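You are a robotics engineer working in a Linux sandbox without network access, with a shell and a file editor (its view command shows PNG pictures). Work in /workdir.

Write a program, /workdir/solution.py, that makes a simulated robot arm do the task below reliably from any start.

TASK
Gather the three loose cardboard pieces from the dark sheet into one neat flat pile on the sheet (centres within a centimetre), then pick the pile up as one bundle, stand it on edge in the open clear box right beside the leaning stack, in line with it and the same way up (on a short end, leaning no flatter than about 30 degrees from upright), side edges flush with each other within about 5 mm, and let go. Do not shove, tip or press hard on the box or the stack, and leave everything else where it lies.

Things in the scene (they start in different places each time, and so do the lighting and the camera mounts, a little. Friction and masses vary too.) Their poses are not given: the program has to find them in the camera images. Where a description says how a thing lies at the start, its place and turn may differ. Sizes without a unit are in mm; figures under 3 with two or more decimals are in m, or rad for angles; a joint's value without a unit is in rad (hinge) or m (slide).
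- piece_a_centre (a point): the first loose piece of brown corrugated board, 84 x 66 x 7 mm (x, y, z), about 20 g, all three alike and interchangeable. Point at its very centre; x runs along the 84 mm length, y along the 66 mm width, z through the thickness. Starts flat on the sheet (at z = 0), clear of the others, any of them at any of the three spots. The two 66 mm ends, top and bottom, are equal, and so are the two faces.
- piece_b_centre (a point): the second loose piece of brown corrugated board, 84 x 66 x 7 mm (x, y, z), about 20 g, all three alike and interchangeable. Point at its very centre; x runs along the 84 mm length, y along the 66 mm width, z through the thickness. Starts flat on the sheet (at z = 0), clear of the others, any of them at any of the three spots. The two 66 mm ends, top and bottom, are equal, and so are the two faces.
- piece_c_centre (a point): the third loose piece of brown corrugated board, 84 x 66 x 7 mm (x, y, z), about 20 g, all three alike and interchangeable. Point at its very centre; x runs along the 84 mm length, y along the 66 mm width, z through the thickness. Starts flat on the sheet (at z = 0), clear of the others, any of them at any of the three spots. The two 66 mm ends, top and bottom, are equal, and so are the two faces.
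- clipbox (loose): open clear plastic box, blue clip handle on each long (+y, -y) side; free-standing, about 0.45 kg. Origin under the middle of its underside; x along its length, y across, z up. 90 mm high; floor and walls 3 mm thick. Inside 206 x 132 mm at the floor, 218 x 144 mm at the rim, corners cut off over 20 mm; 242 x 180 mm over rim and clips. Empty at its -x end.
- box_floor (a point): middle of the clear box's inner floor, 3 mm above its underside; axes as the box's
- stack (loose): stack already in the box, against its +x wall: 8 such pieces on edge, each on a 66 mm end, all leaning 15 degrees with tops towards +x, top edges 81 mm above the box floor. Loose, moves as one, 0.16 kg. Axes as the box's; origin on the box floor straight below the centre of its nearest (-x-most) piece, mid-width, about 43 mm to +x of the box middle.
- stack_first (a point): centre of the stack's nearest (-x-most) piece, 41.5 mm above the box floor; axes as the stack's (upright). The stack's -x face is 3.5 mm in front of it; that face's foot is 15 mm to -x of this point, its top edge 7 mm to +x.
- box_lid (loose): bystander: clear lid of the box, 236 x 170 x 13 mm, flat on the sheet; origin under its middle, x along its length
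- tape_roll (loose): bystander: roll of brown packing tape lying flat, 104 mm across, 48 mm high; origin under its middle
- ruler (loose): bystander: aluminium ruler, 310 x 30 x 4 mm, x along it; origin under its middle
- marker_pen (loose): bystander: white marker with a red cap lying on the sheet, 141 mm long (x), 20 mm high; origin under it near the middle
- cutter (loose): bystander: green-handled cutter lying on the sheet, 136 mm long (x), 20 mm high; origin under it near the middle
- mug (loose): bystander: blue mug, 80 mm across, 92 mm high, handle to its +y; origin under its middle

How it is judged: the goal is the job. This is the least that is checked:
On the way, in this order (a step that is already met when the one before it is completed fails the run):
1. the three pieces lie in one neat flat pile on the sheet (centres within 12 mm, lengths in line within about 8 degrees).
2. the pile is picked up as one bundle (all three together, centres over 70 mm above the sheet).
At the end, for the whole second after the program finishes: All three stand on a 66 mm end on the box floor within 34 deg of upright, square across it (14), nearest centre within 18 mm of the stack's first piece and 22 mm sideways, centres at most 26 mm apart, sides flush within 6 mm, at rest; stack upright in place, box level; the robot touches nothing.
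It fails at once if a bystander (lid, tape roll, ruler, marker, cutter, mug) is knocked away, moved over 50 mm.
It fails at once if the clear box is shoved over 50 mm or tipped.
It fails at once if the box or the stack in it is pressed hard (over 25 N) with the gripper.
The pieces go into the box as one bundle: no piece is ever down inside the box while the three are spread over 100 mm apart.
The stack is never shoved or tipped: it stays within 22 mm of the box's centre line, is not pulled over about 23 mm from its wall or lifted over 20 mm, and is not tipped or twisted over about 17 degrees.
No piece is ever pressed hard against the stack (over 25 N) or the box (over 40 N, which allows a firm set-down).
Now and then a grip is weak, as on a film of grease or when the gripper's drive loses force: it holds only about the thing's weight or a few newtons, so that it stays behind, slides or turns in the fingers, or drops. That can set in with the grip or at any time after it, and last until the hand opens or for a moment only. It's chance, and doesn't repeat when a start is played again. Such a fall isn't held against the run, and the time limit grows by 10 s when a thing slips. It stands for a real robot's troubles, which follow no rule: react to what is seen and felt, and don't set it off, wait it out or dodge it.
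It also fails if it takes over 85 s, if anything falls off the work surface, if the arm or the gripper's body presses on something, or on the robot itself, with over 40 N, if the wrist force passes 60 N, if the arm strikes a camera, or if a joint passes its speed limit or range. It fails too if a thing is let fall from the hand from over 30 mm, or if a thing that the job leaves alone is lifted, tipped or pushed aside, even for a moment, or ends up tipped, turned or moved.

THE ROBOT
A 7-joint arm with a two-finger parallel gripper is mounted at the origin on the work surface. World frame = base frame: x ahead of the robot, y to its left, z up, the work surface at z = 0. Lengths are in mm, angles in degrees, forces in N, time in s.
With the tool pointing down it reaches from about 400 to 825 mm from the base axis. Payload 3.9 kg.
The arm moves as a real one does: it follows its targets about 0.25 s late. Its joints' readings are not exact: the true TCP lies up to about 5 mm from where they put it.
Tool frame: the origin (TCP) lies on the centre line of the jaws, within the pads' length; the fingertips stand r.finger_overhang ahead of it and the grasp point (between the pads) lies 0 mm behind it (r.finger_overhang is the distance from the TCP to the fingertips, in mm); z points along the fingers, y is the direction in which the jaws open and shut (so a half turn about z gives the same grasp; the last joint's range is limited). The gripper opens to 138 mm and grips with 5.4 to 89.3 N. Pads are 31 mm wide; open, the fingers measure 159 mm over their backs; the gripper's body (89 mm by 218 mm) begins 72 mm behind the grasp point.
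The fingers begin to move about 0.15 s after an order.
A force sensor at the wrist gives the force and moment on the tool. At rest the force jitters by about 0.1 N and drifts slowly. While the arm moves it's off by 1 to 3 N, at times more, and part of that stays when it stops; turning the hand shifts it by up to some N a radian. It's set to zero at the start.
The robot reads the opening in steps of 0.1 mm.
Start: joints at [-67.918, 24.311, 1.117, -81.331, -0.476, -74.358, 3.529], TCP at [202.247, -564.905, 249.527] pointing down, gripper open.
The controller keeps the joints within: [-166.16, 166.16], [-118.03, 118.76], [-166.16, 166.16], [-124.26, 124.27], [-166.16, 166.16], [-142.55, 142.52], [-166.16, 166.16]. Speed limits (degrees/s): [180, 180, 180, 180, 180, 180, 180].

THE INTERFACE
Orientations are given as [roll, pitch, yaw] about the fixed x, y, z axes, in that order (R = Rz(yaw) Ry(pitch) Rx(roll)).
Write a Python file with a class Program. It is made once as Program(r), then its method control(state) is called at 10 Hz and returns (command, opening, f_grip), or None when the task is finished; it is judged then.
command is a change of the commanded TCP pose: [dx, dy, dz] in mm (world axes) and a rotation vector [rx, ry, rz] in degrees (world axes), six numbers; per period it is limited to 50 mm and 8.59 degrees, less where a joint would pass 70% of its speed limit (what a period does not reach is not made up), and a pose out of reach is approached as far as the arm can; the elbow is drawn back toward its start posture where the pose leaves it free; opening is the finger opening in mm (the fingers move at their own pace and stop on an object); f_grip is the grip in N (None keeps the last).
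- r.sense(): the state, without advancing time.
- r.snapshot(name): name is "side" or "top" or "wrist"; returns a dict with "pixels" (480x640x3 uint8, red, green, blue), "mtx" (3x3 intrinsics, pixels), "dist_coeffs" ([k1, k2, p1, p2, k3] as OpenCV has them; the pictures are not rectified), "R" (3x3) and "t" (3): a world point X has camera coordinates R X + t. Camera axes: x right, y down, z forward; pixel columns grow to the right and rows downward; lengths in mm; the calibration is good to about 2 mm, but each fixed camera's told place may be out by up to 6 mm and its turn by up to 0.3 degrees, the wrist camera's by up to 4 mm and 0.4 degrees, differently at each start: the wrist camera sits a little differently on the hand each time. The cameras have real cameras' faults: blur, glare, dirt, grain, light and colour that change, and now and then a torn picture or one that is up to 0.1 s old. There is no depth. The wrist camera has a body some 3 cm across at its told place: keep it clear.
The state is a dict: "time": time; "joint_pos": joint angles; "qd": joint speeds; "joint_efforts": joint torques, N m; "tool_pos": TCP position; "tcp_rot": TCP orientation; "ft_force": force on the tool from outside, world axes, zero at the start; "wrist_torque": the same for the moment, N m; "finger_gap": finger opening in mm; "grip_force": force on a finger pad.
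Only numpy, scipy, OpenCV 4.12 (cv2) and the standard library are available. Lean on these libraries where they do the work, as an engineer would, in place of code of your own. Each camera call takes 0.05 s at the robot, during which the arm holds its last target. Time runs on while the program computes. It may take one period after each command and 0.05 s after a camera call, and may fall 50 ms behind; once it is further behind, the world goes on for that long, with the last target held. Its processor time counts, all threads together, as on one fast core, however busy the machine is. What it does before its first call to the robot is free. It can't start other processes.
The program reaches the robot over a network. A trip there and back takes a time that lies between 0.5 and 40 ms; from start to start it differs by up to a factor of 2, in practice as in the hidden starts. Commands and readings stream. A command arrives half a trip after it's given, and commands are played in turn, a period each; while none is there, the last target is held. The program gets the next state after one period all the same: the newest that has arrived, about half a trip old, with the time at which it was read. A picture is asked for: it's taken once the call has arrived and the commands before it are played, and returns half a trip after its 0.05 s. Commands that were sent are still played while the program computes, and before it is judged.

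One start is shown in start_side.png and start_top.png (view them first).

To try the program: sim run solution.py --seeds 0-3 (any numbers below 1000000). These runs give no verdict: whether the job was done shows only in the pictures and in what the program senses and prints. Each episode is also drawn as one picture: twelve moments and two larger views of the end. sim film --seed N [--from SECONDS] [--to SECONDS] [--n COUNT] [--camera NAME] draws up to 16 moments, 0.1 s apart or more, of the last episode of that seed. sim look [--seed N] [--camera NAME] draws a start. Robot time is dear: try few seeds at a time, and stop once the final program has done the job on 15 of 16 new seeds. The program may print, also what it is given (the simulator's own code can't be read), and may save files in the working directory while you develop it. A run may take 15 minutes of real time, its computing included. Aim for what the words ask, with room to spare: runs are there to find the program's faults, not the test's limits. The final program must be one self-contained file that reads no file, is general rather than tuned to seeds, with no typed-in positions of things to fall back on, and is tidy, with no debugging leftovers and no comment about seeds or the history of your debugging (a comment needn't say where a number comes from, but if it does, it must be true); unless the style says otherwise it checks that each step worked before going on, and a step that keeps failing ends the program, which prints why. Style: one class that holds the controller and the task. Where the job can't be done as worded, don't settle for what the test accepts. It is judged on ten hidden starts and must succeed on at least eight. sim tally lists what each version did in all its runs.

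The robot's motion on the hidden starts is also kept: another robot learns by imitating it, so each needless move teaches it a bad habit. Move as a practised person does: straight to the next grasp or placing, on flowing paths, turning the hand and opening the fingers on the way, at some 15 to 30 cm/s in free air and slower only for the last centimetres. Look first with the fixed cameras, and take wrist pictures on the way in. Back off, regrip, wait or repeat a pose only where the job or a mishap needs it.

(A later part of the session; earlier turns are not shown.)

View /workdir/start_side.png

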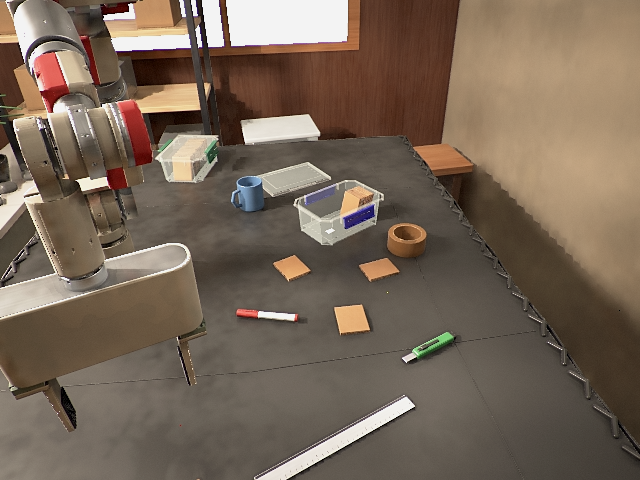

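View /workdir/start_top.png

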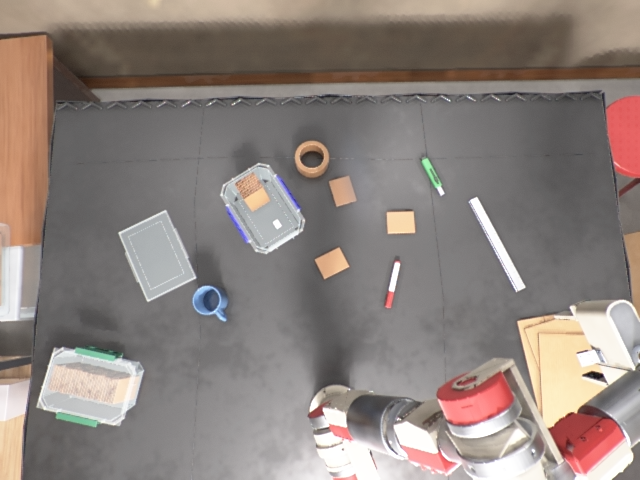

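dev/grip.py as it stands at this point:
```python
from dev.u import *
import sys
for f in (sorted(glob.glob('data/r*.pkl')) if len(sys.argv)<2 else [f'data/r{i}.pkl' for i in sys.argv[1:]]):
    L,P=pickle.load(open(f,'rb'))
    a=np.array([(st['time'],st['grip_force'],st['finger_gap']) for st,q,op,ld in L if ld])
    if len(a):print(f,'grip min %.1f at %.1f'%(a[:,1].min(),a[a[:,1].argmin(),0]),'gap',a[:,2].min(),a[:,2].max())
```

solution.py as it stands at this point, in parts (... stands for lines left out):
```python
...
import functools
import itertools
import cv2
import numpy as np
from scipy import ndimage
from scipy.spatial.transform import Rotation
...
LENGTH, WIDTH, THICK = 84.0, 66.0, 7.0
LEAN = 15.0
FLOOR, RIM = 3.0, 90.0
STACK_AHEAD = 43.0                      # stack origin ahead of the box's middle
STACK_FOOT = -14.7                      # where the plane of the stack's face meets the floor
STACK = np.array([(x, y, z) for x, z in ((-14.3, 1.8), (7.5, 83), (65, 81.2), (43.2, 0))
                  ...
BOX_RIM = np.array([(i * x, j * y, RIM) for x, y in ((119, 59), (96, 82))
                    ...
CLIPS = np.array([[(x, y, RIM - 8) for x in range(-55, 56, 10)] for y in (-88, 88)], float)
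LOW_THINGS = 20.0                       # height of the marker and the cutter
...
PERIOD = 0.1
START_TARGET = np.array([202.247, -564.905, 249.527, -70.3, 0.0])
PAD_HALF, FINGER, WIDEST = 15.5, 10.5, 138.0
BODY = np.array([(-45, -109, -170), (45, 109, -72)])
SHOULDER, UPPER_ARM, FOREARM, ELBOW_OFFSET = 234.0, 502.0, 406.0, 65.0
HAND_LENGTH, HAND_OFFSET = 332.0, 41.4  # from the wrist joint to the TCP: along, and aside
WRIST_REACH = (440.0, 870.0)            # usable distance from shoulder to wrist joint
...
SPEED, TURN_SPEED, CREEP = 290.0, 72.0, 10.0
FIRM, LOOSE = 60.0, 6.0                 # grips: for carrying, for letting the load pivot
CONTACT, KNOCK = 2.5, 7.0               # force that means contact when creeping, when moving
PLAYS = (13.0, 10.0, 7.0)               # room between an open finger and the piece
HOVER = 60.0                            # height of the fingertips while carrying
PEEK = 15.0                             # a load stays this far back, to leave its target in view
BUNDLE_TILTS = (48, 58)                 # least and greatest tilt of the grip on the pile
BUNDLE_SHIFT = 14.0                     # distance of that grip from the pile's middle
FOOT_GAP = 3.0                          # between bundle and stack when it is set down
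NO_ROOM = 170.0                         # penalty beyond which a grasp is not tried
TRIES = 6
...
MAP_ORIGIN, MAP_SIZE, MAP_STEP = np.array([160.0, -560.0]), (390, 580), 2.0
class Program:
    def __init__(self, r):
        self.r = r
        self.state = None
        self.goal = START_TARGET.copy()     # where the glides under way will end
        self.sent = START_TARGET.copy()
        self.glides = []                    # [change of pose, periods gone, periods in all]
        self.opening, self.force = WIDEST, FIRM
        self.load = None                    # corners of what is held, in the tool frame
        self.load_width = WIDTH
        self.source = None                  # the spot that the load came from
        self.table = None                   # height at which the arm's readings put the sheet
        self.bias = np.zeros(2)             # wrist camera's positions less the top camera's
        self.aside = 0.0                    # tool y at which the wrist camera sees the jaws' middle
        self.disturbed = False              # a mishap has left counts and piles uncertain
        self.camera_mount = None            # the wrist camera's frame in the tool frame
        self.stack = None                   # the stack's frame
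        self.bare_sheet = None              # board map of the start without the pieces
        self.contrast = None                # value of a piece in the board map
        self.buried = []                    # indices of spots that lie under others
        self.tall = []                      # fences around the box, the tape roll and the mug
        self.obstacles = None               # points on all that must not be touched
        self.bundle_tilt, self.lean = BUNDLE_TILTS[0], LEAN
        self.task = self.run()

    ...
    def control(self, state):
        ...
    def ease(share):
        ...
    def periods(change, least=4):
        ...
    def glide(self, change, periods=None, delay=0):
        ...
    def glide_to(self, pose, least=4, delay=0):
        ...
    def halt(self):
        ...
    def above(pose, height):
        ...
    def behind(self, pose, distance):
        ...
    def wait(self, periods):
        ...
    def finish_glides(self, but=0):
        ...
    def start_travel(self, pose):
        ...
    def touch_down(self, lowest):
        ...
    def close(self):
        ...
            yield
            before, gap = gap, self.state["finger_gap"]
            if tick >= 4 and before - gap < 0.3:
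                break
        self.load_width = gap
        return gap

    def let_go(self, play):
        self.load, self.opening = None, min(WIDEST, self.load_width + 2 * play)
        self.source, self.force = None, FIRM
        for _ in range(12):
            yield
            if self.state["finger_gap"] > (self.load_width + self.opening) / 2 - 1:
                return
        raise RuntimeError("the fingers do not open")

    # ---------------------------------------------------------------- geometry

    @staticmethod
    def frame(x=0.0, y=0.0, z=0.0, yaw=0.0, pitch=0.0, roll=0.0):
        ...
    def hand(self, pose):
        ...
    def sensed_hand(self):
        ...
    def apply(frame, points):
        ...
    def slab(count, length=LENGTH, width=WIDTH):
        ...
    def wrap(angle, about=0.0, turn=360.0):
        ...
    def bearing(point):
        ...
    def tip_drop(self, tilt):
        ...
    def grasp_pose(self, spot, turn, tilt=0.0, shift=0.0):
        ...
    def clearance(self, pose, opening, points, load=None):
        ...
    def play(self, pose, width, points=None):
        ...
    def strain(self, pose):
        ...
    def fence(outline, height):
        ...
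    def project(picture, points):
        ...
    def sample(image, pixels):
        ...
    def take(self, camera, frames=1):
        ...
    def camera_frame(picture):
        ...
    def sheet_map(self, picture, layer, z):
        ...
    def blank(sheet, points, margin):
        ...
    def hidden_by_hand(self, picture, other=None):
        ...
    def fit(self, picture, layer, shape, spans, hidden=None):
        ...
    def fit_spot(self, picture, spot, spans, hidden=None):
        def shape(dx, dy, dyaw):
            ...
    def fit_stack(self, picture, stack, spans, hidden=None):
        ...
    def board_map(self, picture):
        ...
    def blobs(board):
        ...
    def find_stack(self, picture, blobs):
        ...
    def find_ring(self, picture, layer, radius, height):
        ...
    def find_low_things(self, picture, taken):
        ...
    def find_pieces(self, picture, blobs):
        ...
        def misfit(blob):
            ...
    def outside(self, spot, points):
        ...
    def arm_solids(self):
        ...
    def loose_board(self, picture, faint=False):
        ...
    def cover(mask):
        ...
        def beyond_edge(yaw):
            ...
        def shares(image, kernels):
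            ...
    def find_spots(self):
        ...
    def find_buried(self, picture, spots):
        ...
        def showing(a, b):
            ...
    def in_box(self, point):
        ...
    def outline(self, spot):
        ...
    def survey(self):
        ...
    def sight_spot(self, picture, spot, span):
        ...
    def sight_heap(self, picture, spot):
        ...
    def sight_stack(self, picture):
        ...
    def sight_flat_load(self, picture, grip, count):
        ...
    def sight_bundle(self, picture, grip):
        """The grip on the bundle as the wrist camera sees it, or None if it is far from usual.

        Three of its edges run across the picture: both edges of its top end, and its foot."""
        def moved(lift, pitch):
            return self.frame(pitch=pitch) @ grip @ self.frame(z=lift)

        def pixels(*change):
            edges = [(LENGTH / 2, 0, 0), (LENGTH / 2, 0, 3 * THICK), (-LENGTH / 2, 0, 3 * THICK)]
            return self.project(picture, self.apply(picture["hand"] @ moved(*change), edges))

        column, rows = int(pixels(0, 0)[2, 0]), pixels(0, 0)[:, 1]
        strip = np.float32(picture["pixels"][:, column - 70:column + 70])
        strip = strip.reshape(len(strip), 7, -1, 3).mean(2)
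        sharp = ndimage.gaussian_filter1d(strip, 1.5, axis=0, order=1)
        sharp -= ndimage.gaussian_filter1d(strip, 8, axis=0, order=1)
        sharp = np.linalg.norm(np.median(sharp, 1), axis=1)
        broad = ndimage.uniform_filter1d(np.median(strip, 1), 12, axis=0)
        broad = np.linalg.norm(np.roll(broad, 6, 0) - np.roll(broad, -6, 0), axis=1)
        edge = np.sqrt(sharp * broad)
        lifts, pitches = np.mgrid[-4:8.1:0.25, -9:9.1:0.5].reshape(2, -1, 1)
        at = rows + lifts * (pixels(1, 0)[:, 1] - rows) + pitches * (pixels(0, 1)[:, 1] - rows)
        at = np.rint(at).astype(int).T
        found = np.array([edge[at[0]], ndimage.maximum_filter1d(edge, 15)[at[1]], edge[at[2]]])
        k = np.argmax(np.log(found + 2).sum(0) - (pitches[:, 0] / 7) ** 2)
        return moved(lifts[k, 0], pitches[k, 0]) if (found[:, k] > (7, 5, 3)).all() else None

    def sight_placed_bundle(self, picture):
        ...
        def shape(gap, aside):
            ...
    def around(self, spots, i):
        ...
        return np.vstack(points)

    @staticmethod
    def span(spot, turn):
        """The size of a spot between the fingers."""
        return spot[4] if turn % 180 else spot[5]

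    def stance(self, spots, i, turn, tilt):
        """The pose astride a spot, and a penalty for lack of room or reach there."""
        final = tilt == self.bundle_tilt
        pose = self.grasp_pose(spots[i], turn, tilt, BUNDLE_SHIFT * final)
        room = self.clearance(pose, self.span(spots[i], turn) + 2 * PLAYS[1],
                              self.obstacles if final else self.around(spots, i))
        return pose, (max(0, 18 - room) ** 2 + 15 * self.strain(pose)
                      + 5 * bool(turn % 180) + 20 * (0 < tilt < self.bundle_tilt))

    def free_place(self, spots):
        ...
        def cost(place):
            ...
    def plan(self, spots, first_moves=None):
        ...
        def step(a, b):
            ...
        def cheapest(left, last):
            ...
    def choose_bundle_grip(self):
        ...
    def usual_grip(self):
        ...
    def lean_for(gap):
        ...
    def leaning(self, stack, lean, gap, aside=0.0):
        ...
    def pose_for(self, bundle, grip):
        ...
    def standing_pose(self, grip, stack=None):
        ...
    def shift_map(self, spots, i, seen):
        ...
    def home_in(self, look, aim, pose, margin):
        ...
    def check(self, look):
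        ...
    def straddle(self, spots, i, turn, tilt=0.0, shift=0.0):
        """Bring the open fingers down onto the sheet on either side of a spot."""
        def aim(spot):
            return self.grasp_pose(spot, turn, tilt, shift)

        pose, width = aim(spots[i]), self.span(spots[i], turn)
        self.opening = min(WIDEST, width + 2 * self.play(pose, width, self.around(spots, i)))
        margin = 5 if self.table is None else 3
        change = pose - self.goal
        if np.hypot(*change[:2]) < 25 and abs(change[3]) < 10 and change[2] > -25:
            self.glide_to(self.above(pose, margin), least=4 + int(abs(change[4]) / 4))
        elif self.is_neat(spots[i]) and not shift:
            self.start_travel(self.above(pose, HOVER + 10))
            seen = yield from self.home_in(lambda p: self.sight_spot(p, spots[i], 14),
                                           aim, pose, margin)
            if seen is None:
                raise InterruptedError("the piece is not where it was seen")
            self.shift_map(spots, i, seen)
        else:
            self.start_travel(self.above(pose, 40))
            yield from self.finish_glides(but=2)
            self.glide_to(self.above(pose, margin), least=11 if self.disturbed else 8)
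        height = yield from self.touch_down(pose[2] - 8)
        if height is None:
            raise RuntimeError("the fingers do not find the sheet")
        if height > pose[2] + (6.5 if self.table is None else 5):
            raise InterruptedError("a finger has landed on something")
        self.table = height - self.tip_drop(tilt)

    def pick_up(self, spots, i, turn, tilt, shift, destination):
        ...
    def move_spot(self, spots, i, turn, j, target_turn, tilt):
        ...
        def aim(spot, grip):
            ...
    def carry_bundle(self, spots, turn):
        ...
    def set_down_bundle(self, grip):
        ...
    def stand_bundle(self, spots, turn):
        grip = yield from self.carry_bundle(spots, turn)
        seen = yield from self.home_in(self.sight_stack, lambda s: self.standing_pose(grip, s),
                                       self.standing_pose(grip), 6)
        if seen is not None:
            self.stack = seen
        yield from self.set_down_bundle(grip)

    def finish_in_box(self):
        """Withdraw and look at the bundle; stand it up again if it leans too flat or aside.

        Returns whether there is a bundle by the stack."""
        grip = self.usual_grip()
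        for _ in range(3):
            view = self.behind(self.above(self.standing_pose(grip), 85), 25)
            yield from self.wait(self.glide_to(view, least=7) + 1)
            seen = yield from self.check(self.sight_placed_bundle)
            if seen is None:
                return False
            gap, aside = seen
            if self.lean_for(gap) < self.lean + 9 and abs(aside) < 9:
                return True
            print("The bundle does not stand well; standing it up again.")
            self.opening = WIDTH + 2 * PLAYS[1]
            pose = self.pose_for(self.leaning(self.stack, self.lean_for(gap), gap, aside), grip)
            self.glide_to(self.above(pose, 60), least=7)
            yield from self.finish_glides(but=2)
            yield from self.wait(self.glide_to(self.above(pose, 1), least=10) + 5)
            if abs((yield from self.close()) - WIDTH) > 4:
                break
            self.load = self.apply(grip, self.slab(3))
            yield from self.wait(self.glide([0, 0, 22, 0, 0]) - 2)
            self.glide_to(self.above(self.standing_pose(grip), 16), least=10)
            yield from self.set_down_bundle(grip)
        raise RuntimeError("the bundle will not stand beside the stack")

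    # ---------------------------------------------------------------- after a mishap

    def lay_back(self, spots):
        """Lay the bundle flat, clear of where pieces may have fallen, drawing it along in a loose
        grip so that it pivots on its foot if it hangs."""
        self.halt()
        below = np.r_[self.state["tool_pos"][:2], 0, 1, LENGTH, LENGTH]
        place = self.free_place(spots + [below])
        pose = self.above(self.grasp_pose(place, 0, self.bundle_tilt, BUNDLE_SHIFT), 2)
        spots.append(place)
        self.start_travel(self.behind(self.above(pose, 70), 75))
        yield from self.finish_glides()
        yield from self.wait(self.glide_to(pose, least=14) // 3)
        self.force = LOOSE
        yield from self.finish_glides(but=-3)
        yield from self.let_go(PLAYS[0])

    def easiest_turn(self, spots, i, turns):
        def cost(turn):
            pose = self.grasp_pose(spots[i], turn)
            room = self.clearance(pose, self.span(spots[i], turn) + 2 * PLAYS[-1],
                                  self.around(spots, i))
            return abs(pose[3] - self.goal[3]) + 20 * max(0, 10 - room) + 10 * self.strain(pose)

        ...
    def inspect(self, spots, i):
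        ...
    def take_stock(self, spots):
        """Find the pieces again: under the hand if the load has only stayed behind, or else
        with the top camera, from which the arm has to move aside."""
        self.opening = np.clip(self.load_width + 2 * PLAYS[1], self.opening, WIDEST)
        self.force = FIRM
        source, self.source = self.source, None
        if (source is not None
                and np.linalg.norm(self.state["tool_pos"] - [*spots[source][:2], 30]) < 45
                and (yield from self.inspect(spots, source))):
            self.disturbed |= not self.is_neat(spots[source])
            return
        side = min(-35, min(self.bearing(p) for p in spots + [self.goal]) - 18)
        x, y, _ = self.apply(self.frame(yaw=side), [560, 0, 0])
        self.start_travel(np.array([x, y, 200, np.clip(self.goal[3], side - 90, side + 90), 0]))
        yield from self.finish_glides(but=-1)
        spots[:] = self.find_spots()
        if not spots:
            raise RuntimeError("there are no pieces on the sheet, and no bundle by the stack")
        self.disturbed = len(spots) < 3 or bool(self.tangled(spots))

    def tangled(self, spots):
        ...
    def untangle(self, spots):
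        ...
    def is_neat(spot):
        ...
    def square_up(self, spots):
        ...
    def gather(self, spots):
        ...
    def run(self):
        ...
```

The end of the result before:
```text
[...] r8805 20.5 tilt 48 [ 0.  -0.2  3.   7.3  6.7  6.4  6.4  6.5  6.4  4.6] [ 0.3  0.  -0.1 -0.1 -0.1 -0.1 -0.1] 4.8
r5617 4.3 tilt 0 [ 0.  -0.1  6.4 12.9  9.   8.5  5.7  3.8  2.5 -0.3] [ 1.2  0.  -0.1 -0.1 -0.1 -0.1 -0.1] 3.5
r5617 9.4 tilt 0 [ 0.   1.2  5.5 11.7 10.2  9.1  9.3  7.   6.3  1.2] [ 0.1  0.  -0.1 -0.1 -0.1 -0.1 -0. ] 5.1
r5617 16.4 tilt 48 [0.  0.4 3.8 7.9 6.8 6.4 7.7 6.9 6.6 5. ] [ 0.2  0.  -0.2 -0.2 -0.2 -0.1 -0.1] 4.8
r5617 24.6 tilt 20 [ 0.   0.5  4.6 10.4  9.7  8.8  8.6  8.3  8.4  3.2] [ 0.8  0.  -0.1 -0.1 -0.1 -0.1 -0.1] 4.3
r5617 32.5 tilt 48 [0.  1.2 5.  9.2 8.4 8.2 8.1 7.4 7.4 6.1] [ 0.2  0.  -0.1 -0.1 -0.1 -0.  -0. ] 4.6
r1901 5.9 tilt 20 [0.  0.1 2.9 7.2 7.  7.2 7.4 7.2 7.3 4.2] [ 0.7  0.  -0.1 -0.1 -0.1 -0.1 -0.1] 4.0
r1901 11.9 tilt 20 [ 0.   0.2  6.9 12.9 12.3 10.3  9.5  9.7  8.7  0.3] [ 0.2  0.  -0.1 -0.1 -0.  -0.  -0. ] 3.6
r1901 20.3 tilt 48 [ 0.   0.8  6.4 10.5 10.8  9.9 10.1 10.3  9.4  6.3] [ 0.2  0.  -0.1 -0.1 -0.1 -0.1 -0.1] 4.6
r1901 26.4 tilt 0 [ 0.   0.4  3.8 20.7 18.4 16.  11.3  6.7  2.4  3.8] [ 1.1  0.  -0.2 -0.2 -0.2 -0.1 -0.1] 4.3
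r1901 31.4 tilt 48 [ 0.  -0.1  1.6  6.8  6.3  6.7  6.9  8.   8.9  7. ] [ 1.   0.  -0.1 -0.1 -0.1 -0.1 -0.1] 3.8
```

```bash
cd /workdir && python3 -m dev.show 4593 17 60 a.png; python3 -m dev.show 1861 12 40 b.png; ls *.png
```

View /workdir/a.png

View /workdir/b.png

```text
a.png
b.png
m.png
m2.png
m3.png
start_side.png
start_top.png
```

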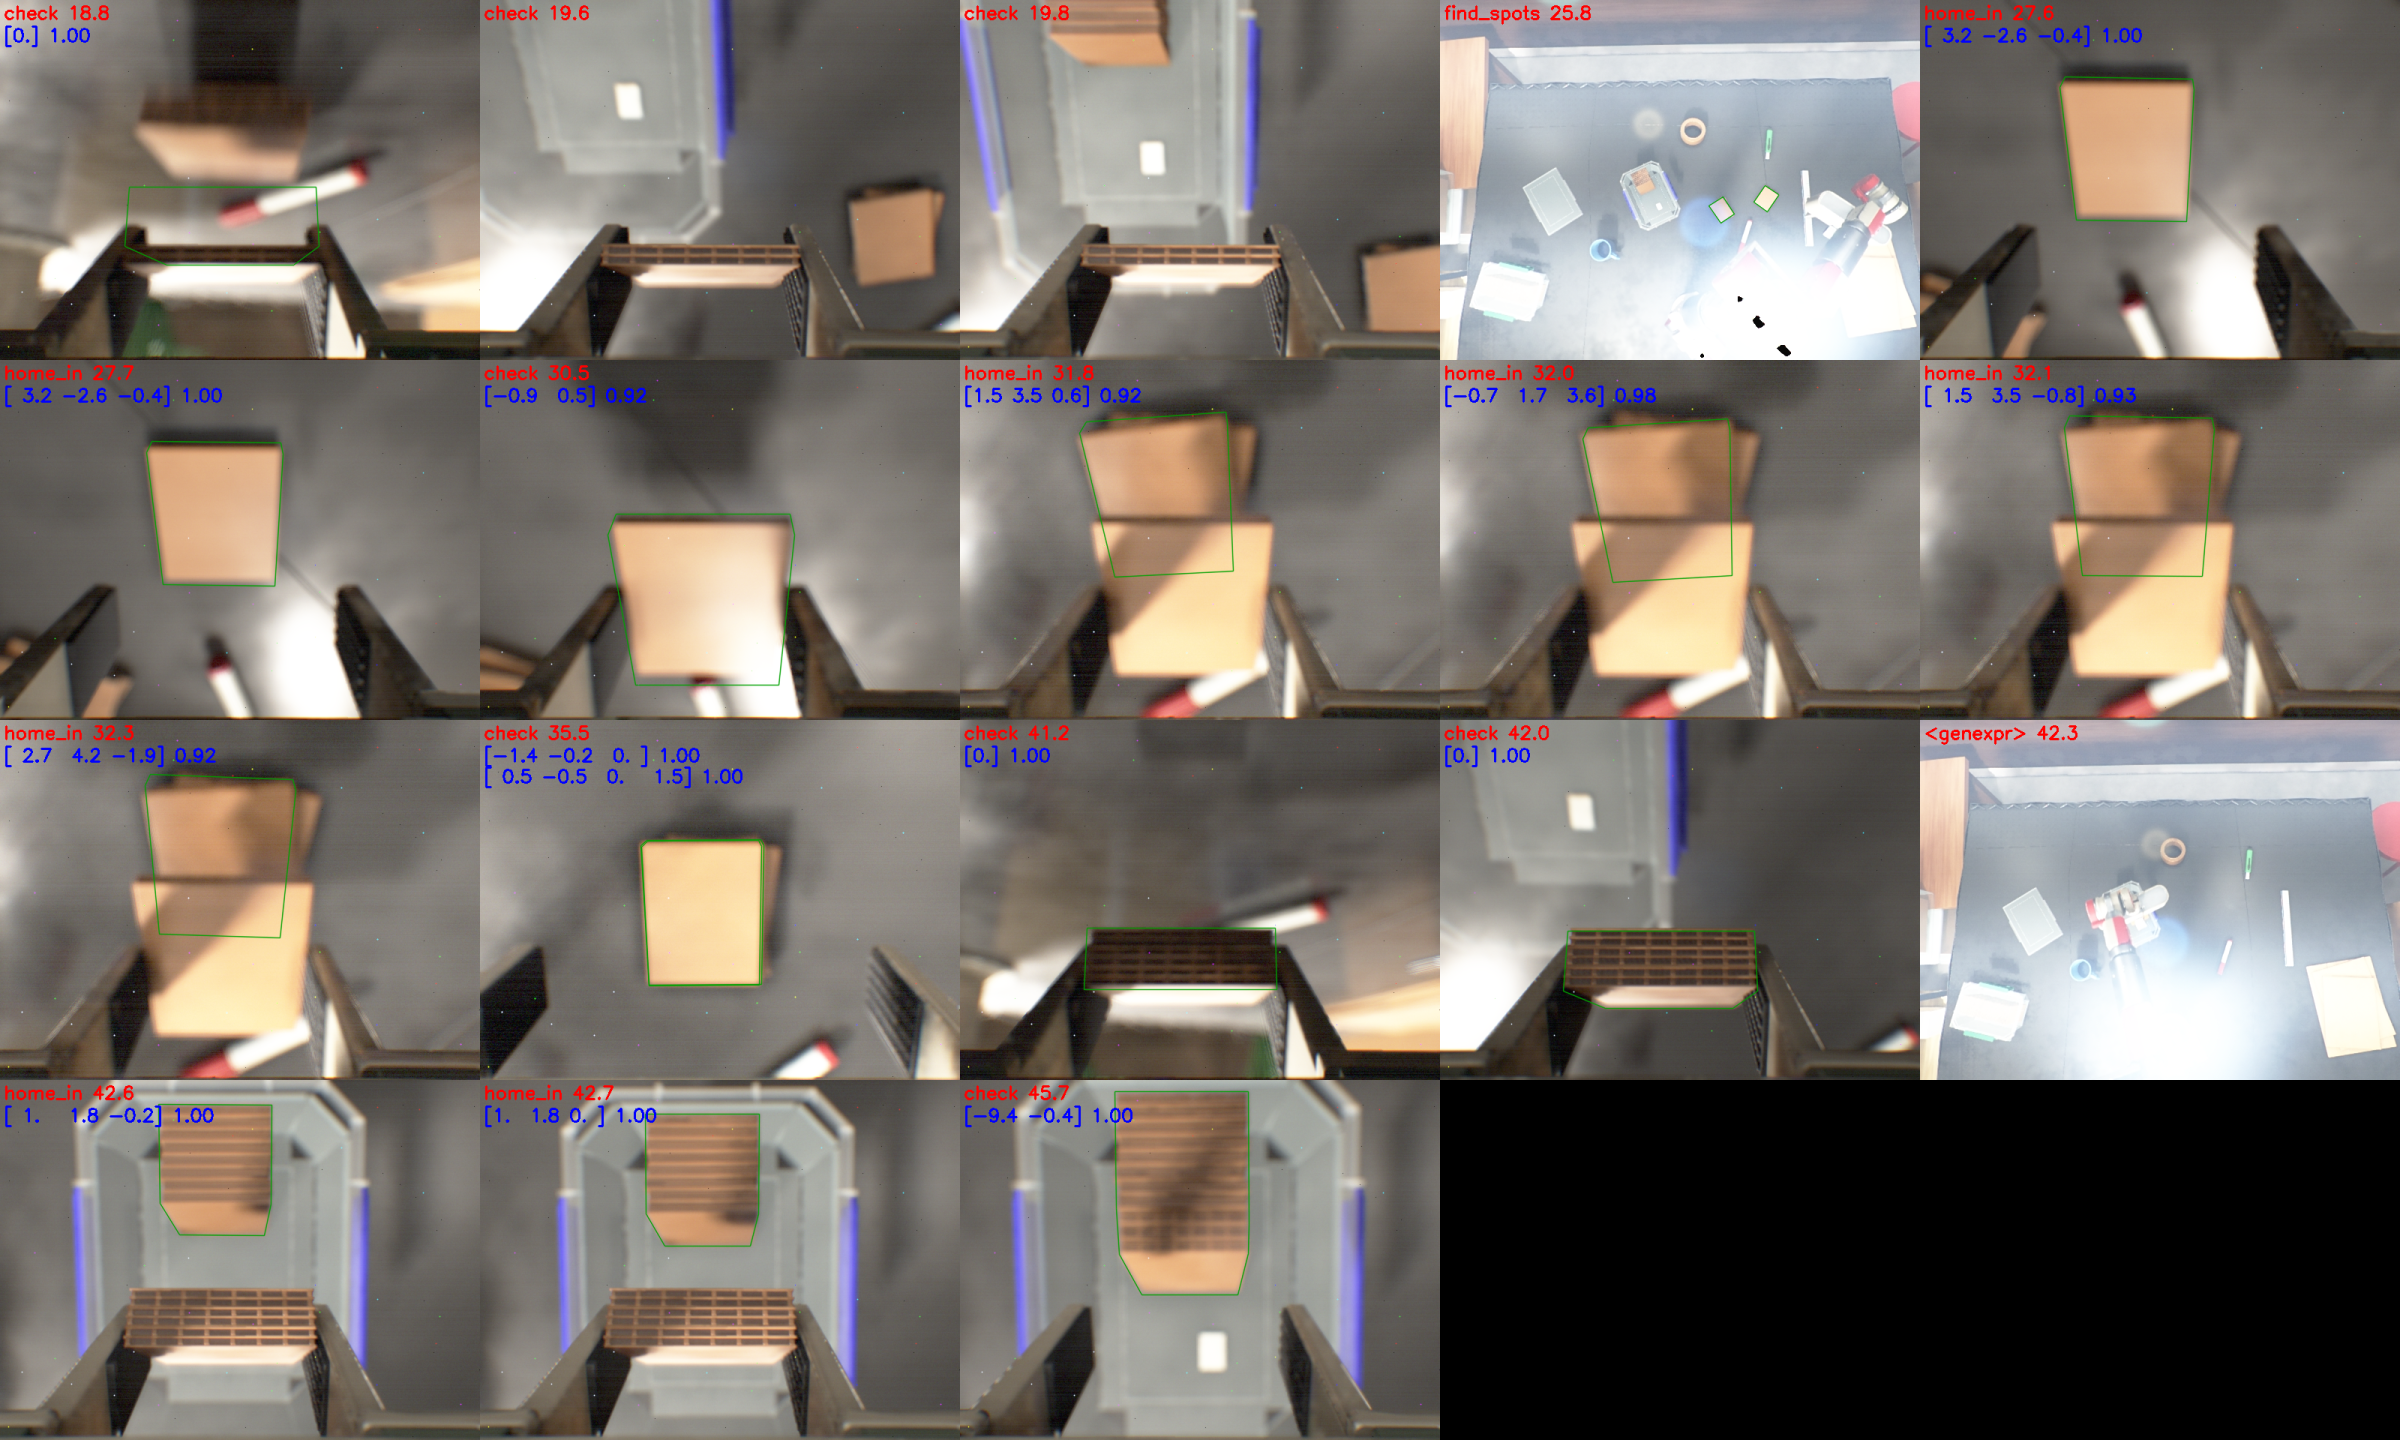

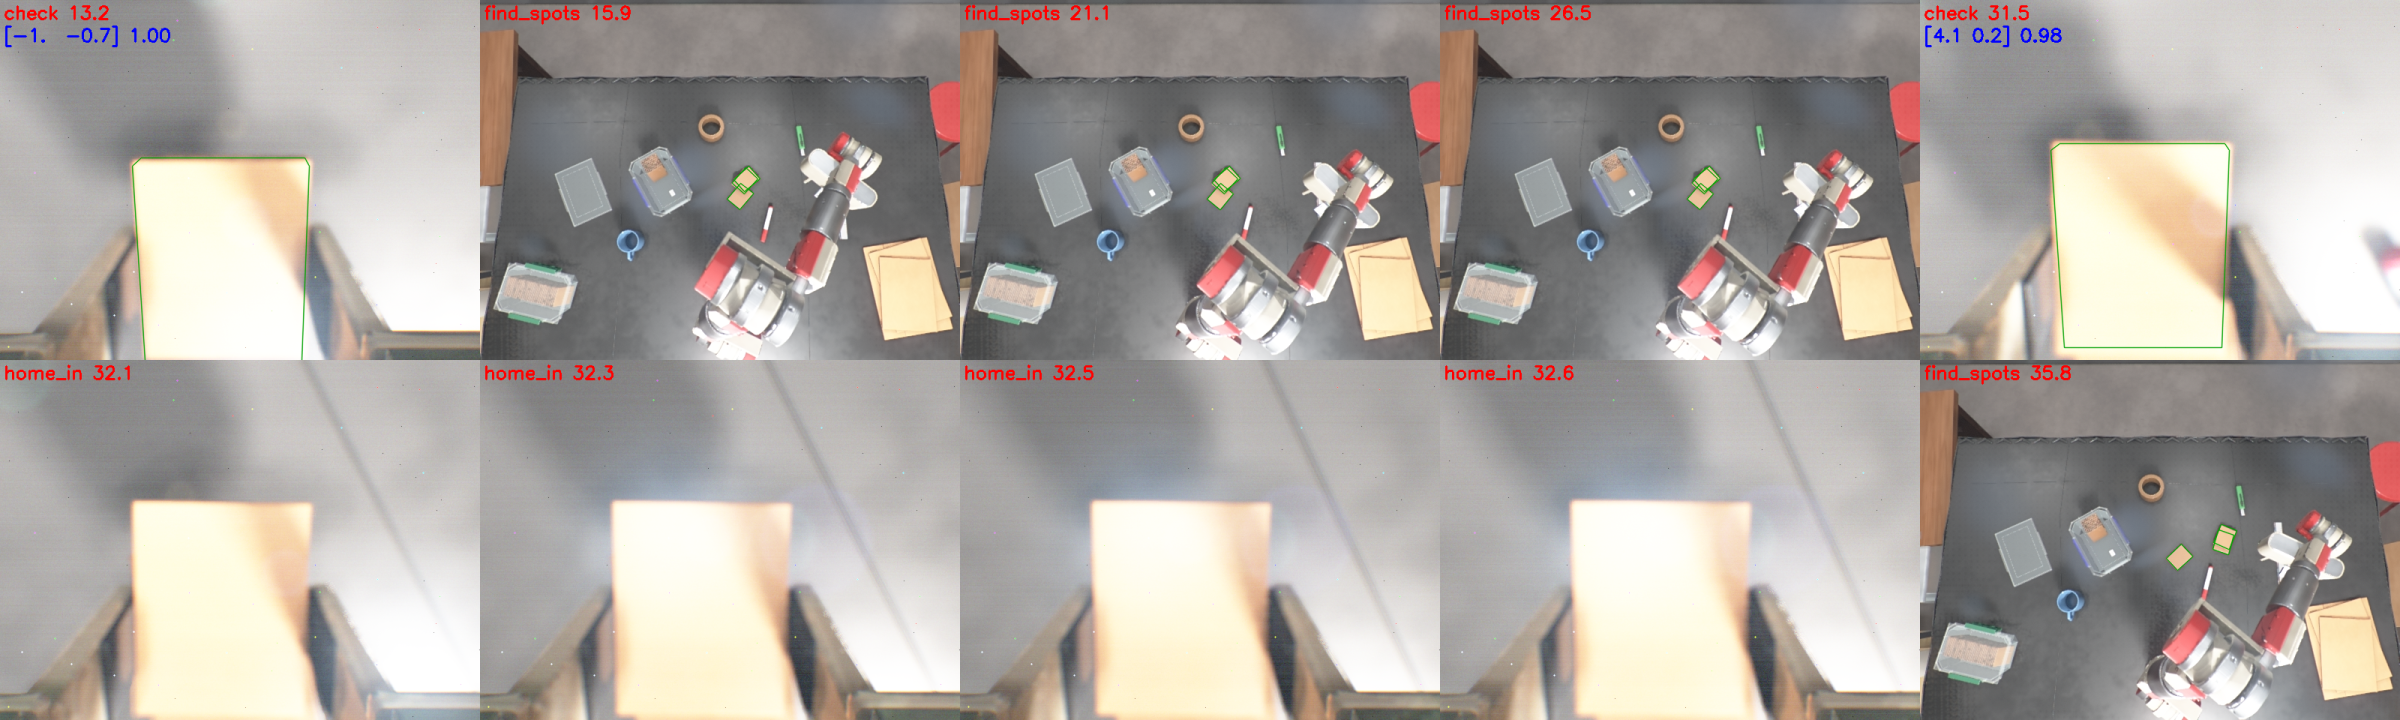

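```bash
cd /workdir && cat dev/u.py; ls dev; python3 -m dev.tr 1861 17 19.6 | cut -c1-120; python3 -m dev.tr 1861 23.8 24.8 | cut -c1-120;python3 -m dev.tr 1861 29.3 30.8 | cut -c1-120; cat dev/t_cover.py; sim film --seed 0 --from 17.5 --to 30.5 --n 12 --camera wrist
```

```text
import pickle,glob,numpy as np,cv2
from scipy.spatial.transform import Rotation as Ro
np.set_printoptions(precision=2,suppress=True,linewidth=170)
def proj(c,P):
    P=np.asarray(P,float);X=P.reshape(-1,3)@c['R'].T+c['t']
    return cv2.projectPoints(X,np.zeros(3),np.zeros(3),c['mtx'],np.array(c['dist_coeffs'],float))[0].reshape(P.shape[:-1]+(2,))
def rect(c,z,x0,x1,y0,y1,s):
    X,Y=np.meshgrid(np.arange(x1,x0,-s),np.arange(y1,y0,-s),indexing='ij')
    uv=proj(c,np.dstack([X,Y,X*0+z])).astype(np.float32)
    return cv2.remap(c['pixels'],uv[...,0],uv[...,1],cv2.INTER_CUBIC)[...,::-1]
def sheet(ims,n,f):
    ims=list(ims)
    while len(ims)%n: ims.append(ims[0]*0)
    cv2.imwrite(f,np.vstack([np.hstack(ims[i:i+n]) for i in range(0,len(ims),n)]))
gaps.py
grip.py
kin.py
logged.py
p0.py
p1.py
run.sh
show.py
t2.py
t_cover.py
t_hand.py
t_survey.py
tail.py
tr.py
u.py
17.05 [ 488.9 -203.9  125.8  -43.3    0. ] [-16.5 -71.5  43.9] [180.    0.  -41.4] [-1.  -1.2  0.5] 98 98.0 0.0 [-21.7  
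17.15 [ 494.8 -181.   111.4  -43.9    0. ] [-17.1 -75.7  48. ] [-179.9   -0.1  -41.9] [-1.9  0.   0.6] 98 98.0 0.0 [-19.
17.25 [ 500.4 -159.    97.4  -44.5    0. ] [-16.8 -77.1  50.1] [-179.9   -0.3  -42.5] [-1.5 -0.7  0.5] 98 98.0 0.0 [-17.
17.35 [ 505.6 -138.7   84.6  -45.1    0. ] [-16.2 -75.4  49.3] [-179.9   -0.3  -43. ] [-1.3 -0.4 -0.5] 98 98.0 0.0 [ -15
17.45 [ 510.2 -120.9   73.4  -45.6    0. ] [-14.9 -70.9  46.5] [-179.8   -0.2  -43.6] [-1.7 -0.3 -0.9] 98 98.0 0.0 [ -13
17.55 [ 513.9 -106.3   64.2  -46.     0. ] [-13.  -63.7  42.1] [-179.8   -0.2  -44.2] [-1.1  0.7 -1.2] 98 98.0 0.0 [ -11
17.65 [516.7 -95.5  57.3 -46.3   0. ] [-10.4 -53.5  36.1] [-179.9   -0.2  -44.6] [-1.1  0.6 -0.8] 98 98.0 0.0 [  -8.9   
17.75 [518.4 -88.8  52.3 -46.4   0. ] [ -7.1 -40.   29.5] [-179.9   -0.2  -44.8] [-1.3 -0.1 -0.5] 98 98.0 0.0 [  -6.8   
17.85 [519.  -86.6  48.7 -46.5   0. ] [ -3.3 -23.4  23.3] [-179.8   -0.2  -44.9] [-0.3  2.9 -0.9] 98 98.0 0.0 [  -4.9   
17.95 [519.  -86.6  45.3 -46.5   0. ] [ -0.9 -12.7  18.9] [-179.9   -0.2  -45.3] [-1.3  1.2  0.6] 98 98.0 0.0 [  -3.7   
18.05 [519.  -86.6  40.8 -46.5   0. ] [ 0.1 -5.4 16.6] [-179.9   -0.2  -45.7] [-1.3  0.4  0. ] 98 98.0 0.0 [  -3.    29.
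18.15 [519.  -86.6  35.8 -46.5   0. ] [ 0.3 -2.2 16.4] [-180.    -0.1  -46. ] [-1.4  0.1 -0.3] 98 98.0 0.0 [  -2.7   29.
18.25 [519.  -86.6  30.5 -46.5   0. ] [ 0.3 -1.2 17. ] [-180.    -0.1  -46.3] [-1.7 -0.5 -0.2] 98 98.0 0.0 [  -2.7   29.
18.35 [519.  -86.6  25.5 -46.5   0. ] [ 0.2 -0.6 17.4] [-180.    -0.1  -46.4] [-1.1 -0.3  0.2] 98 98.0 0.0 [  -2.7   30.
18.45 [519.  -86.6  21.  -46.5   0. ] [ 0.3  0.2 16.9] [180.   -0.  -46.4] [-1.5 -0.2  0.2] 98 98.0 0.0 [  -2.7   30.7  
18.55 [519.  -86.6  17.6 -46.5   0. ] [ 0.3  0.5 15.2] [-180.    -0.   -46.4] [-1.4  0.1  0.3] 98 98.0 0.0 [  -2.7   31.
18.65 [519.  -86.6  15.4 -46.5   0. ] [ 0.1  0.4 12.5] [180.   -0.  -46.4] [-1.4  0.2 -0.5] 98 98.0 0.0 [  -2.8   31.6  
18.75 [519.  -86.6  13.7 -46.5   0. ] [0.1 0.2 9.8] [180.   -0.  -46.5] [-1.2 -0.3 -0. ] 98 98.0 0.0 [  -2.9   32.    -4
18.85 [519.  -86.6  12.7 -46.5   0. ] [0.  0.1 7.2] [180.   -0.  -46.5] [-1.2 -0.1 -0.2] 98 98.0 0.0 [  -2.9   32.3   -4
18.95 [519.  -86.6  16.4 -46.5   0. ] [-0.  -0.   1.3] [180.    0.  -46.5] [-0.2  0.1  5.5] 98 98.0 2.8 [  -3.    32.5  
19.05 [519.  -86.6  27.5 -46.5   0. ] [ -0.1  -0.1 -10.5] [179.9   0.1 -46.3] [ 0.3  0.1 12.4] 98 98.0 6.3 [  -3.    32.
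19.15 [518.2 -88.8  45.  -46.5   0. ] [  0.9   2.1 -28.1] [179.9   0.1 -46.2] [ 0.2  0.1 11.8] 98 98.0 5.9 [  -3.1   32.
19.25 [515.7 -95.5  67.4 -46.5   0. ] [  3.1   9.  -50.4] [179.9   0.1 -46.1] [0.2 0.5 8.7] 98 98.0 4.6 [  -3.    32.6  
19.35 [ 511.7 -106.4   93.   -46.5    0. ] [  2.2  20.5 -71.9] [179.6   0.6 -46.2] [-1.6 -0.4 -3.1] 98 98.0 0.0 [  -3.1 
19.45 [ 506.2 -121.1  119.7  -46.5    0. ] [  3.   34.3 -84.6] [179.3   1.1 -46.3] [-2.5  0.9 -0.7] 98 98.0 0.0 [  -3.3 
19.55 [ 499.5 -139.3  145.2  -46.5    0. ] [ 11.9  47.7 -90.8] [179.7   0.7 -46.2] [ 0.1 -0.1 -2.2] 98 98.0 0.0 [  -3.8 
23.81 [519.2 -86.8  25.5 -46.5   0. ] [-0.  -1.  17.2] [180.   -0.1 -46.4] [-0.8  0.1 -0. ] 97 98.0 0.0 [  -4.6   29.8  
23.91 [519.2 -86.8  21.  -46.5   0. ] [ 0.1 -0.9 16.7] [180.   -0.1 -46.4] [-0.9 -0.3 -0. ] 97 98.0 0.0 [  -4.6   30.3  
24.01 [519.2 -86.8  17.6 -46.5   0. ] [ 0.1 -0.6 15.1] [180.   -0.  -46.4] [-1.4 -0.1  0.1] 97 98.0 0.0 [  -4.6   30.7  
24.11 [519.2 -86.8  15.4 -46.5   0. ] [ 0.1 -0.1 12.4] [180.   -0.  -46.5] [-1.   0.4  0.1] 97 98.0 0.0 [  -4.5   31.2  
24.21 [519.2 -86.8  13.7 -46.5   0. ] [0.1 0.3 9.7] [180.    0.  -46.5] [-1.1 -0.1 -0. ] 97 98.0 0.0 [  -4.5   31.6   -1
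24.31 [519.2 -86.8  12.7 -46.5   0. ] [0.2 0.6 7.1] [-180.     0.   -46.5] [-1.2 -0.5 -0.1] 97 98.0 0.0 [  -4.5   31.9  
24.41 [519.2 -86.8  16.4 -46.5   0. ] [0.2 0.8 1.3] [180.    0.1 -46.4] [-0.6 -0.   6.5] 97 98.0 3.0 [  -4.5   32.1   -1
24.51 [519.2 -86.8  27.5 -46.5   0. ] [  0.2   0.7 -10.5] [179.9   0.1 -46.3] [-0.5  0.  13. ] 97 98.0 6.4 [  -4.4   32.
24.61 [518.3 -89.   45.  -46.5   0. ] [  1.2   2.8 -28.2] [179.8   0.  -46.1] [-0.1  0.4 12. ] 97 98.0 5.9 [  -4.4   32.
24.71 [515.9 -95.7  67.4 -46.5   0. ] [  3.4   9.6 -50.5] [179.8   0.1 -46.2] [-0.   0.1  9.2] 97 98.0 4.9 [  -4.4   32.
29.38 [519.3 -87.   21.  -46.5   0. ] [ 0.2 -0.3 16.7] [180.   -0.  -46.3] [-1.5 -0.3  0. ] 97 97.8 0.0 [  -4.9   30.2  
29.48 [519.3 -87.   17.6 -46.5   0. ] [ 0.3  0.3 15. ] [180.   -0.  -46.4] [-0.9  0.1 -0.2] 97 97.8 0.0 [  -4.9   30.7  
29.57 [519.3 -87.   15.4 -46.5   0. ] [ 0.4  0.9 12.3] [-180.     0.   -46.4] [-1.6 -0.  -0.3] 97 97.8 0.0 [  -4.8   31.
29.68 [519.3 -87.   13.7 -46.5   0. ] [0.4 1.2 9.6] [-180.     0.   -46.4] [-1.2  0.2 -0.4] 97 97.8 0.0 [  -4.8   31.5  
29.77 [519.3 -87.   12.7 -46.5   0. ] [0.2 0.5 7.1] [-180.     0.   -46.5] [-1.6  0.4  0.1] 97 97.8 0.0 [  -4.8   31.9  
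29.88 [519.3 -87.   11.7 -46.5   0. ] [0.1 0.3 5.4] [-180.     0.   -46.5] [-1.1  0.3 -0.2] 97 97.8 0.0 [  -4.7   32.1  
29.98 [519.3 -87.   10.7 -46.5   0. ] [0.1 0.2 4.4] [-180.     0.   -46.5] [-1.   0.3 -0.1] 97 97.8 0.0 [  -4.7   32.3  
30.07 [519.3 -87.    9.7 -46.5   0. ] [0.1 0.1 3.9] [-180.    -0.   -46.5] [-1.  -0.3  0.1] 97 97.8 0.0 [  -4.7   32.5  
30.18 [519.3 -87.    8.7 -46.5   0. ] [0.1 0.1 3.7] [-180.    -0.   -46.5] [-0.9 -0.   0.3] 97 97.8 0.0 [  -4.6   32.6  
30.27 [519.3 -87.    7.7 -46.5   0. ] [0.1 0.1 3.9] [180.   -0.  -46.5] [-0.5  0.1  1.8] 97 97.8 0.4 [  -4.6   32.7   -1
30.38 [519.3 -87.   12.5 -46.5   0. ] [ 0.1  0.1 -1. ] [180.    0.  -46.5] [-1.1  0.9 10.2] 50 97.8 5.1 [  -4.6   32.7  
30.48 [519.3 -87.   12.5 -46.5   0. ] [ 0.1  0.1 -1. ] [180.    0.  -46.5] [-1.5  0.9 13.9] 50 97.8 6.8 [  -4.5   32.7  
30.57 [519.3 -87.   12.5 -46.5   0. ] [ 0.3  0.1 -1. ] [180.   -0.  -46.5] [-0.8  0.6 14.3] 50 93.6 7.2 [  -4.5   32.7  
30.68 [519.3 -87.   12.5 -46.5   0. ] [ 0.5 -0.4 -1. ] [180.   -0.1 -46.6] [-1.   0.4 13.3] 50 70.7 6.7 [  -4.5   32.7  
30.77 [519.3 -87.   12.5 -46.5   0. ] [ 0.4 -0.5 -1. ] [180.   -0.1 -46.6] [-0.9  0.6 12.8] 50 68.3 57.9 [  -4.5   32.7 
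from dev.u import *
import solution as S,time,sys
class R:
    finger_overhang=11.
    def snapshot(s,n): return s.c[n]
d=pickle.load(open('data/s0.pkl','rb'));ims=[]
for i in sys.argv[1:]:
    L,P=pickle.load(open(f'data/r{i}.pkl','rb'));r=R();p=S.Program(r);p.state=d['st']
    r.c={'wrist':d['wrist'],'top':P[0]};p.survey()
    for c in P[1:]:
        if c['cam']!='top':continue
        r.c={'top':c};p.state=c['st'];t=time.process_time();m=p.loose_board(p.take('top'));t1=time.process_time();sp=p.find_spots();print(i,c['st']['time'],t1-t,time.process_time()-t1,p.buried,*sp)
        if not sp: continue
        im=rect(c,7,300,750,-350,250,1).copy();px=lambda P:np.int32(np.c_[(250-P[:,1]),(750-P[:,0])])
        for s in sp: cv2.polylines(im,[cv2.convexHull(px(p.outline(s)))],True,(0,255,0),1)
        ims.append(im)
sheet(ims,3,'m.png')
picture: /workdir/pics/part_1_0.png
```

```bash
cd /workdir && python3 - <<'E'
s=open('solution.py').read()
def rep(a,b):
    global s
    assert s.count(a)==1,(s.count(a),a)
    s=s.replace(a,b)
rep('''    def let_go(self, play):
        self.load, self.opening = None, min(WIDEST, self.load_width + 2 * play)
        self.source, self.force = None, FIRM
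''','''    def let_go(self, play):
        """Open the fingers, first easing them off the sheet: they jam if they open on it."""
        self.load = self.source = None
        rise = self.table + self.tip_drop(self.goal[4]) + 4 - self.goal[2]
        if rise > 1:
            yield from self.wait(self.glide([0, 0, rise, 0, 0], 1) + 2)
        self.opening, self.force = min(WIDEST, self.load_width + 2 * play), FIRM
''')
rep('''        self.buried = []                    # indices of spots that lie under others
''','''        self.buried = []                    # indices of spots that lie under others
        self.snags = []                     # poses at which a finger has landed on something
''')
rep('''        return pose, (max(0, 18 - room) ** 2 + 15 * self.strain(pose)
''','''        return pose, (max(0, 18 - room) ** 2 + 15 * self.strain(pose) + self.snag_penalty(pose)
''')
rep('''    def stance(self, spots, i, turn, tilt):
''','''    def snag_penalty(self, pose):
        return NO_ROOM * sum(np.hypot(*(pose - snag)[:2]) < 12
                             and abs(self.wrap(pose[3] - snag[3], 0, 180)) < 15
                             for snag in self.snags)

    def stance(self, spots, i, turn, tilt):
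''')
rep('''            raise InterruptedError("a finger has landed on something")
        self.table = height - self.tip_drop(tilt)
''','''            self.snags.append(self.goal)
            raise InterruptedError("a finger has landed on something")
        self.table, self.snags = height - self.tip_drop(tilt), []
''')
rep('''            return abs(pose[3] - self.goal[3]) + 20 * max(0, 10 - room) + 10 * self.strain(pose)
''','''            return (abs(pose[3] - self.goal[3]) + 20 * max(0, 10 - room) + 10 * self.strain(pose)
                    + self.snag_penalty(pose))
''')
rep("side = min(-35, min(self.bearing(p) for p in spots + [self.goal]) - 18)",
    "side = min(-40, min(self.bearing(p) for p in spots + [self.goal]) - 26)")
a=s.index("    def finish_in_box(self):"); b=s.index("    # ---------------------------------------------------------------- after a mishap")
s=s[:a]+'''    def finish_in_box(self):
        """Withdraw and look at the bundle; stand it up again if it leans too flat or aside.

        Returns whether there is a bundle by the stack."""
        for _ in range(3):
            self.opening = max(self.opening, WIDTH + 2 * PLAYS[-1])
            view = self.behind(self.above(self.standing_pose(self.usual_grip()), 85), 25)
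            yield from self.wait(self.glide_to(view, least=7) + 1)
            seen = yield from self.check(self.sight_placed_bundle)
            if seen is None:
                return False
            gap, aside = seen
            if self.lean_for(gap) < self.lean + 9 and abs(aside) < 9:
                return True
            print("The bundle does not stand well; standing it up again.")
            try:
                yield from self.stand_again(gap, aside)
            except InterruptedError as mishap:
                print(f"Mishap: {mishap}.")
                self.halt()
        raise RuntimeError("the bundle will not stand beside the stack")

'''+s[b:]
rep('''    def lay_back(self, spots):
''','''    def stand_again(self, gap, aside):
        """Grip the bundle where it leans in the box, and set it down close to the stack."""
        grip = self.usual_grip()
        self.opening = WIDTH + 2 * PLAYS[1]
        pose = self.pose_for(self.leaning(self.stack, self.lean_for(gap), gap, aside), grip)
        self.glide_to(self.above(pose, 60), least=7)
        yield from self.finish_glides(but=2)
        yield from self.wait(self.glide_to(self.above(pose, 1), least=10) + 5)
        if abs((yield from self.close()) - WIDTH) > 4:
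            yield from self.let_go(PLAYS[-1])
            raise InterruptedError("the fingers have missed the bundle")
        self.load = self.apply(grip, self.slab(3))
        yield from self.wait(self.glide([0, 0, 22, 0, 0]) - 2)
        self.glide_to(self.above(self.standing_pose(grip), 16), least=10)
        yield from self.set_down_bundle(grip)

    def lay_back(self, spots):
''')
open('solution.py','w').write(s)
E
awk 'length>100{print FILENAME":"NR": "length}' solution.py
cat > dev/t_bundle.py <<'E'
from dev.u import *
import solution as S,sys,re
src=open('solution.py').read()
class R:
    finger_overhang=11.
    def snapshot(s,n): return s.c
outs={}
for prior in (7,5,4):
    ns={};exec(src.replace('(pitches[:, 0] / 7)','(pitches[:, 0] / %s)'%prior),ns)
    for f in sorted(glob.glob('data/r*.pkl')):
        L,P=pickle.load(open(f,'rb'));r=R();p=ns['Program'](r)
        for c in P:
            if c['cam']=='wrist' and c['by']=='check' and c['load'] is not None:
                X=p.slab(3);A=np.linalg.lstsq(np.c_[X,np.ones(8)],c['load'],rcond=None)[0].T
                g=np.vstack([A,[0,0,0,1]])
                if abs(g[2,0])<0.6 or abs(np.linalg.det(g)-1)>.01: continue
                o=p.sight_bundle(c,g)
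                d=None if o is None else np.linalg.inv(g)@o
                outs.setdefault((f,round(c['st']['time'],1)),[]).append('None      ' if o is None else '%4.1f %5.1f'%(d[2,3],np.degrees(d[0,2])))
for k,v in outs.items(): print(k,' | '.join(v))
E
python3 -m dev.t_bundle
```

```text
solution.py:525: 102
solution.py:576: 101
solution.py:612: 102
solution.py:673: 101
solution.py:689: 101
solution.py:838: 104
solution.py:948: 102
solution.py:1117: 102
('data/r1861.pkl', 54.6)  5.0   0.0 |  5.0   0.0 |  5.0   0.0
('data/r1861.pkl', 56.2)  4.6  -1.5 |  4.6  -1.5 |  4.6  -1.5
('data/r1901.pkl', 32.5)  2.6  -0.5 |  2.6  -0.5 |  2.6  -0.5
('data/r1901.pkl', 34.7)  3.0  -1.0 |  3.0  -1.0 |  2.9  -0.5
('data/r3169.pkl', 52.0)  4.6   2.5 |  4.7   2.0 |  3.2   0.0
('data/r3169.pkl', 54.0)  2.5  -1.0 |  2.5  -1.0 |  2.5  -1.0
('data/r4593.pkl', 18.8) -4.4  -2.0 | -4.4  -2.0 | -4.4  -2.0
('data/r4593.pkl', 19.6) None       | None       | None      
('data/r4593.pkl', 19.8) None       | None       | None      
('data/r4593.pkl', 41.2) -0.6  -7.0 |  4.0  -0.0 |  4.0  -0.0
('data/r4593.pkl', 42.0)  5.4   0.5 |  5.4   0.5 |  5.4   0.5
('data/r5617.pkl', 17.6) None       | None       | None      
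('data/r5617.pkl', 17.8) None       | None       | None      
('data/r5617.pkl', 33.8)  0.8   1.0 |  0.8   1.0 |  0.8   1.0
('data/r5617.pkl', 34.9)  1.0   2.0 |  1.0   2.0 |  1.0   2.0
('data/r5877.pkl', 19.5) None       | None       | None      
('data/r5877.pkl', 19.6) None       | None       | None      
('data/r5877.pkl', 38.7) -0.6  -0.5 | -0.6  -0.5 | -0.6  -0.5
('data/r5877.pkl', 40.2)  0.2   0.0 |  0.2   0.0 |  0.2   0.0
('data/r7459.pkl', 22.4)  1.5  -1.0 |  1.5  -1.0 |  1.5  -1.0
('data/r7459.pkl', 23.6)  2.1  -0.5 |  2.1  -0.5 |  2.1  -0.5
('data/r8805.pkl', 21.7)  3.7   0.0 |  3.7   0.0 |  3.7   0.0
('data/r8805.pkl', 23.3)  4.4   0.5 |  4.4   0.5 |  4.4   0.5
('data/r8959.pkl', 19.7)  2.5   1.0 |  2.5   1.0 |  2.4   0.5
('data/r8959.pkl', 22.7) -0.1  -3.5 |  0.6  -2.5 |  2.8   1.0
('data/r9488.pkl', 18.1)  2.6   0.5 |  2.8  -0.0 |  2.8  -0.0
('data/r9488.pkl', 57.7)  2.7  -2.5 |  2.8  -2.0 |  2.8  -2.0
('data/r9488.pkl', 58.5)  4.1  -0.5 |  4.1  -0.5 |  4.1  -0.5
```

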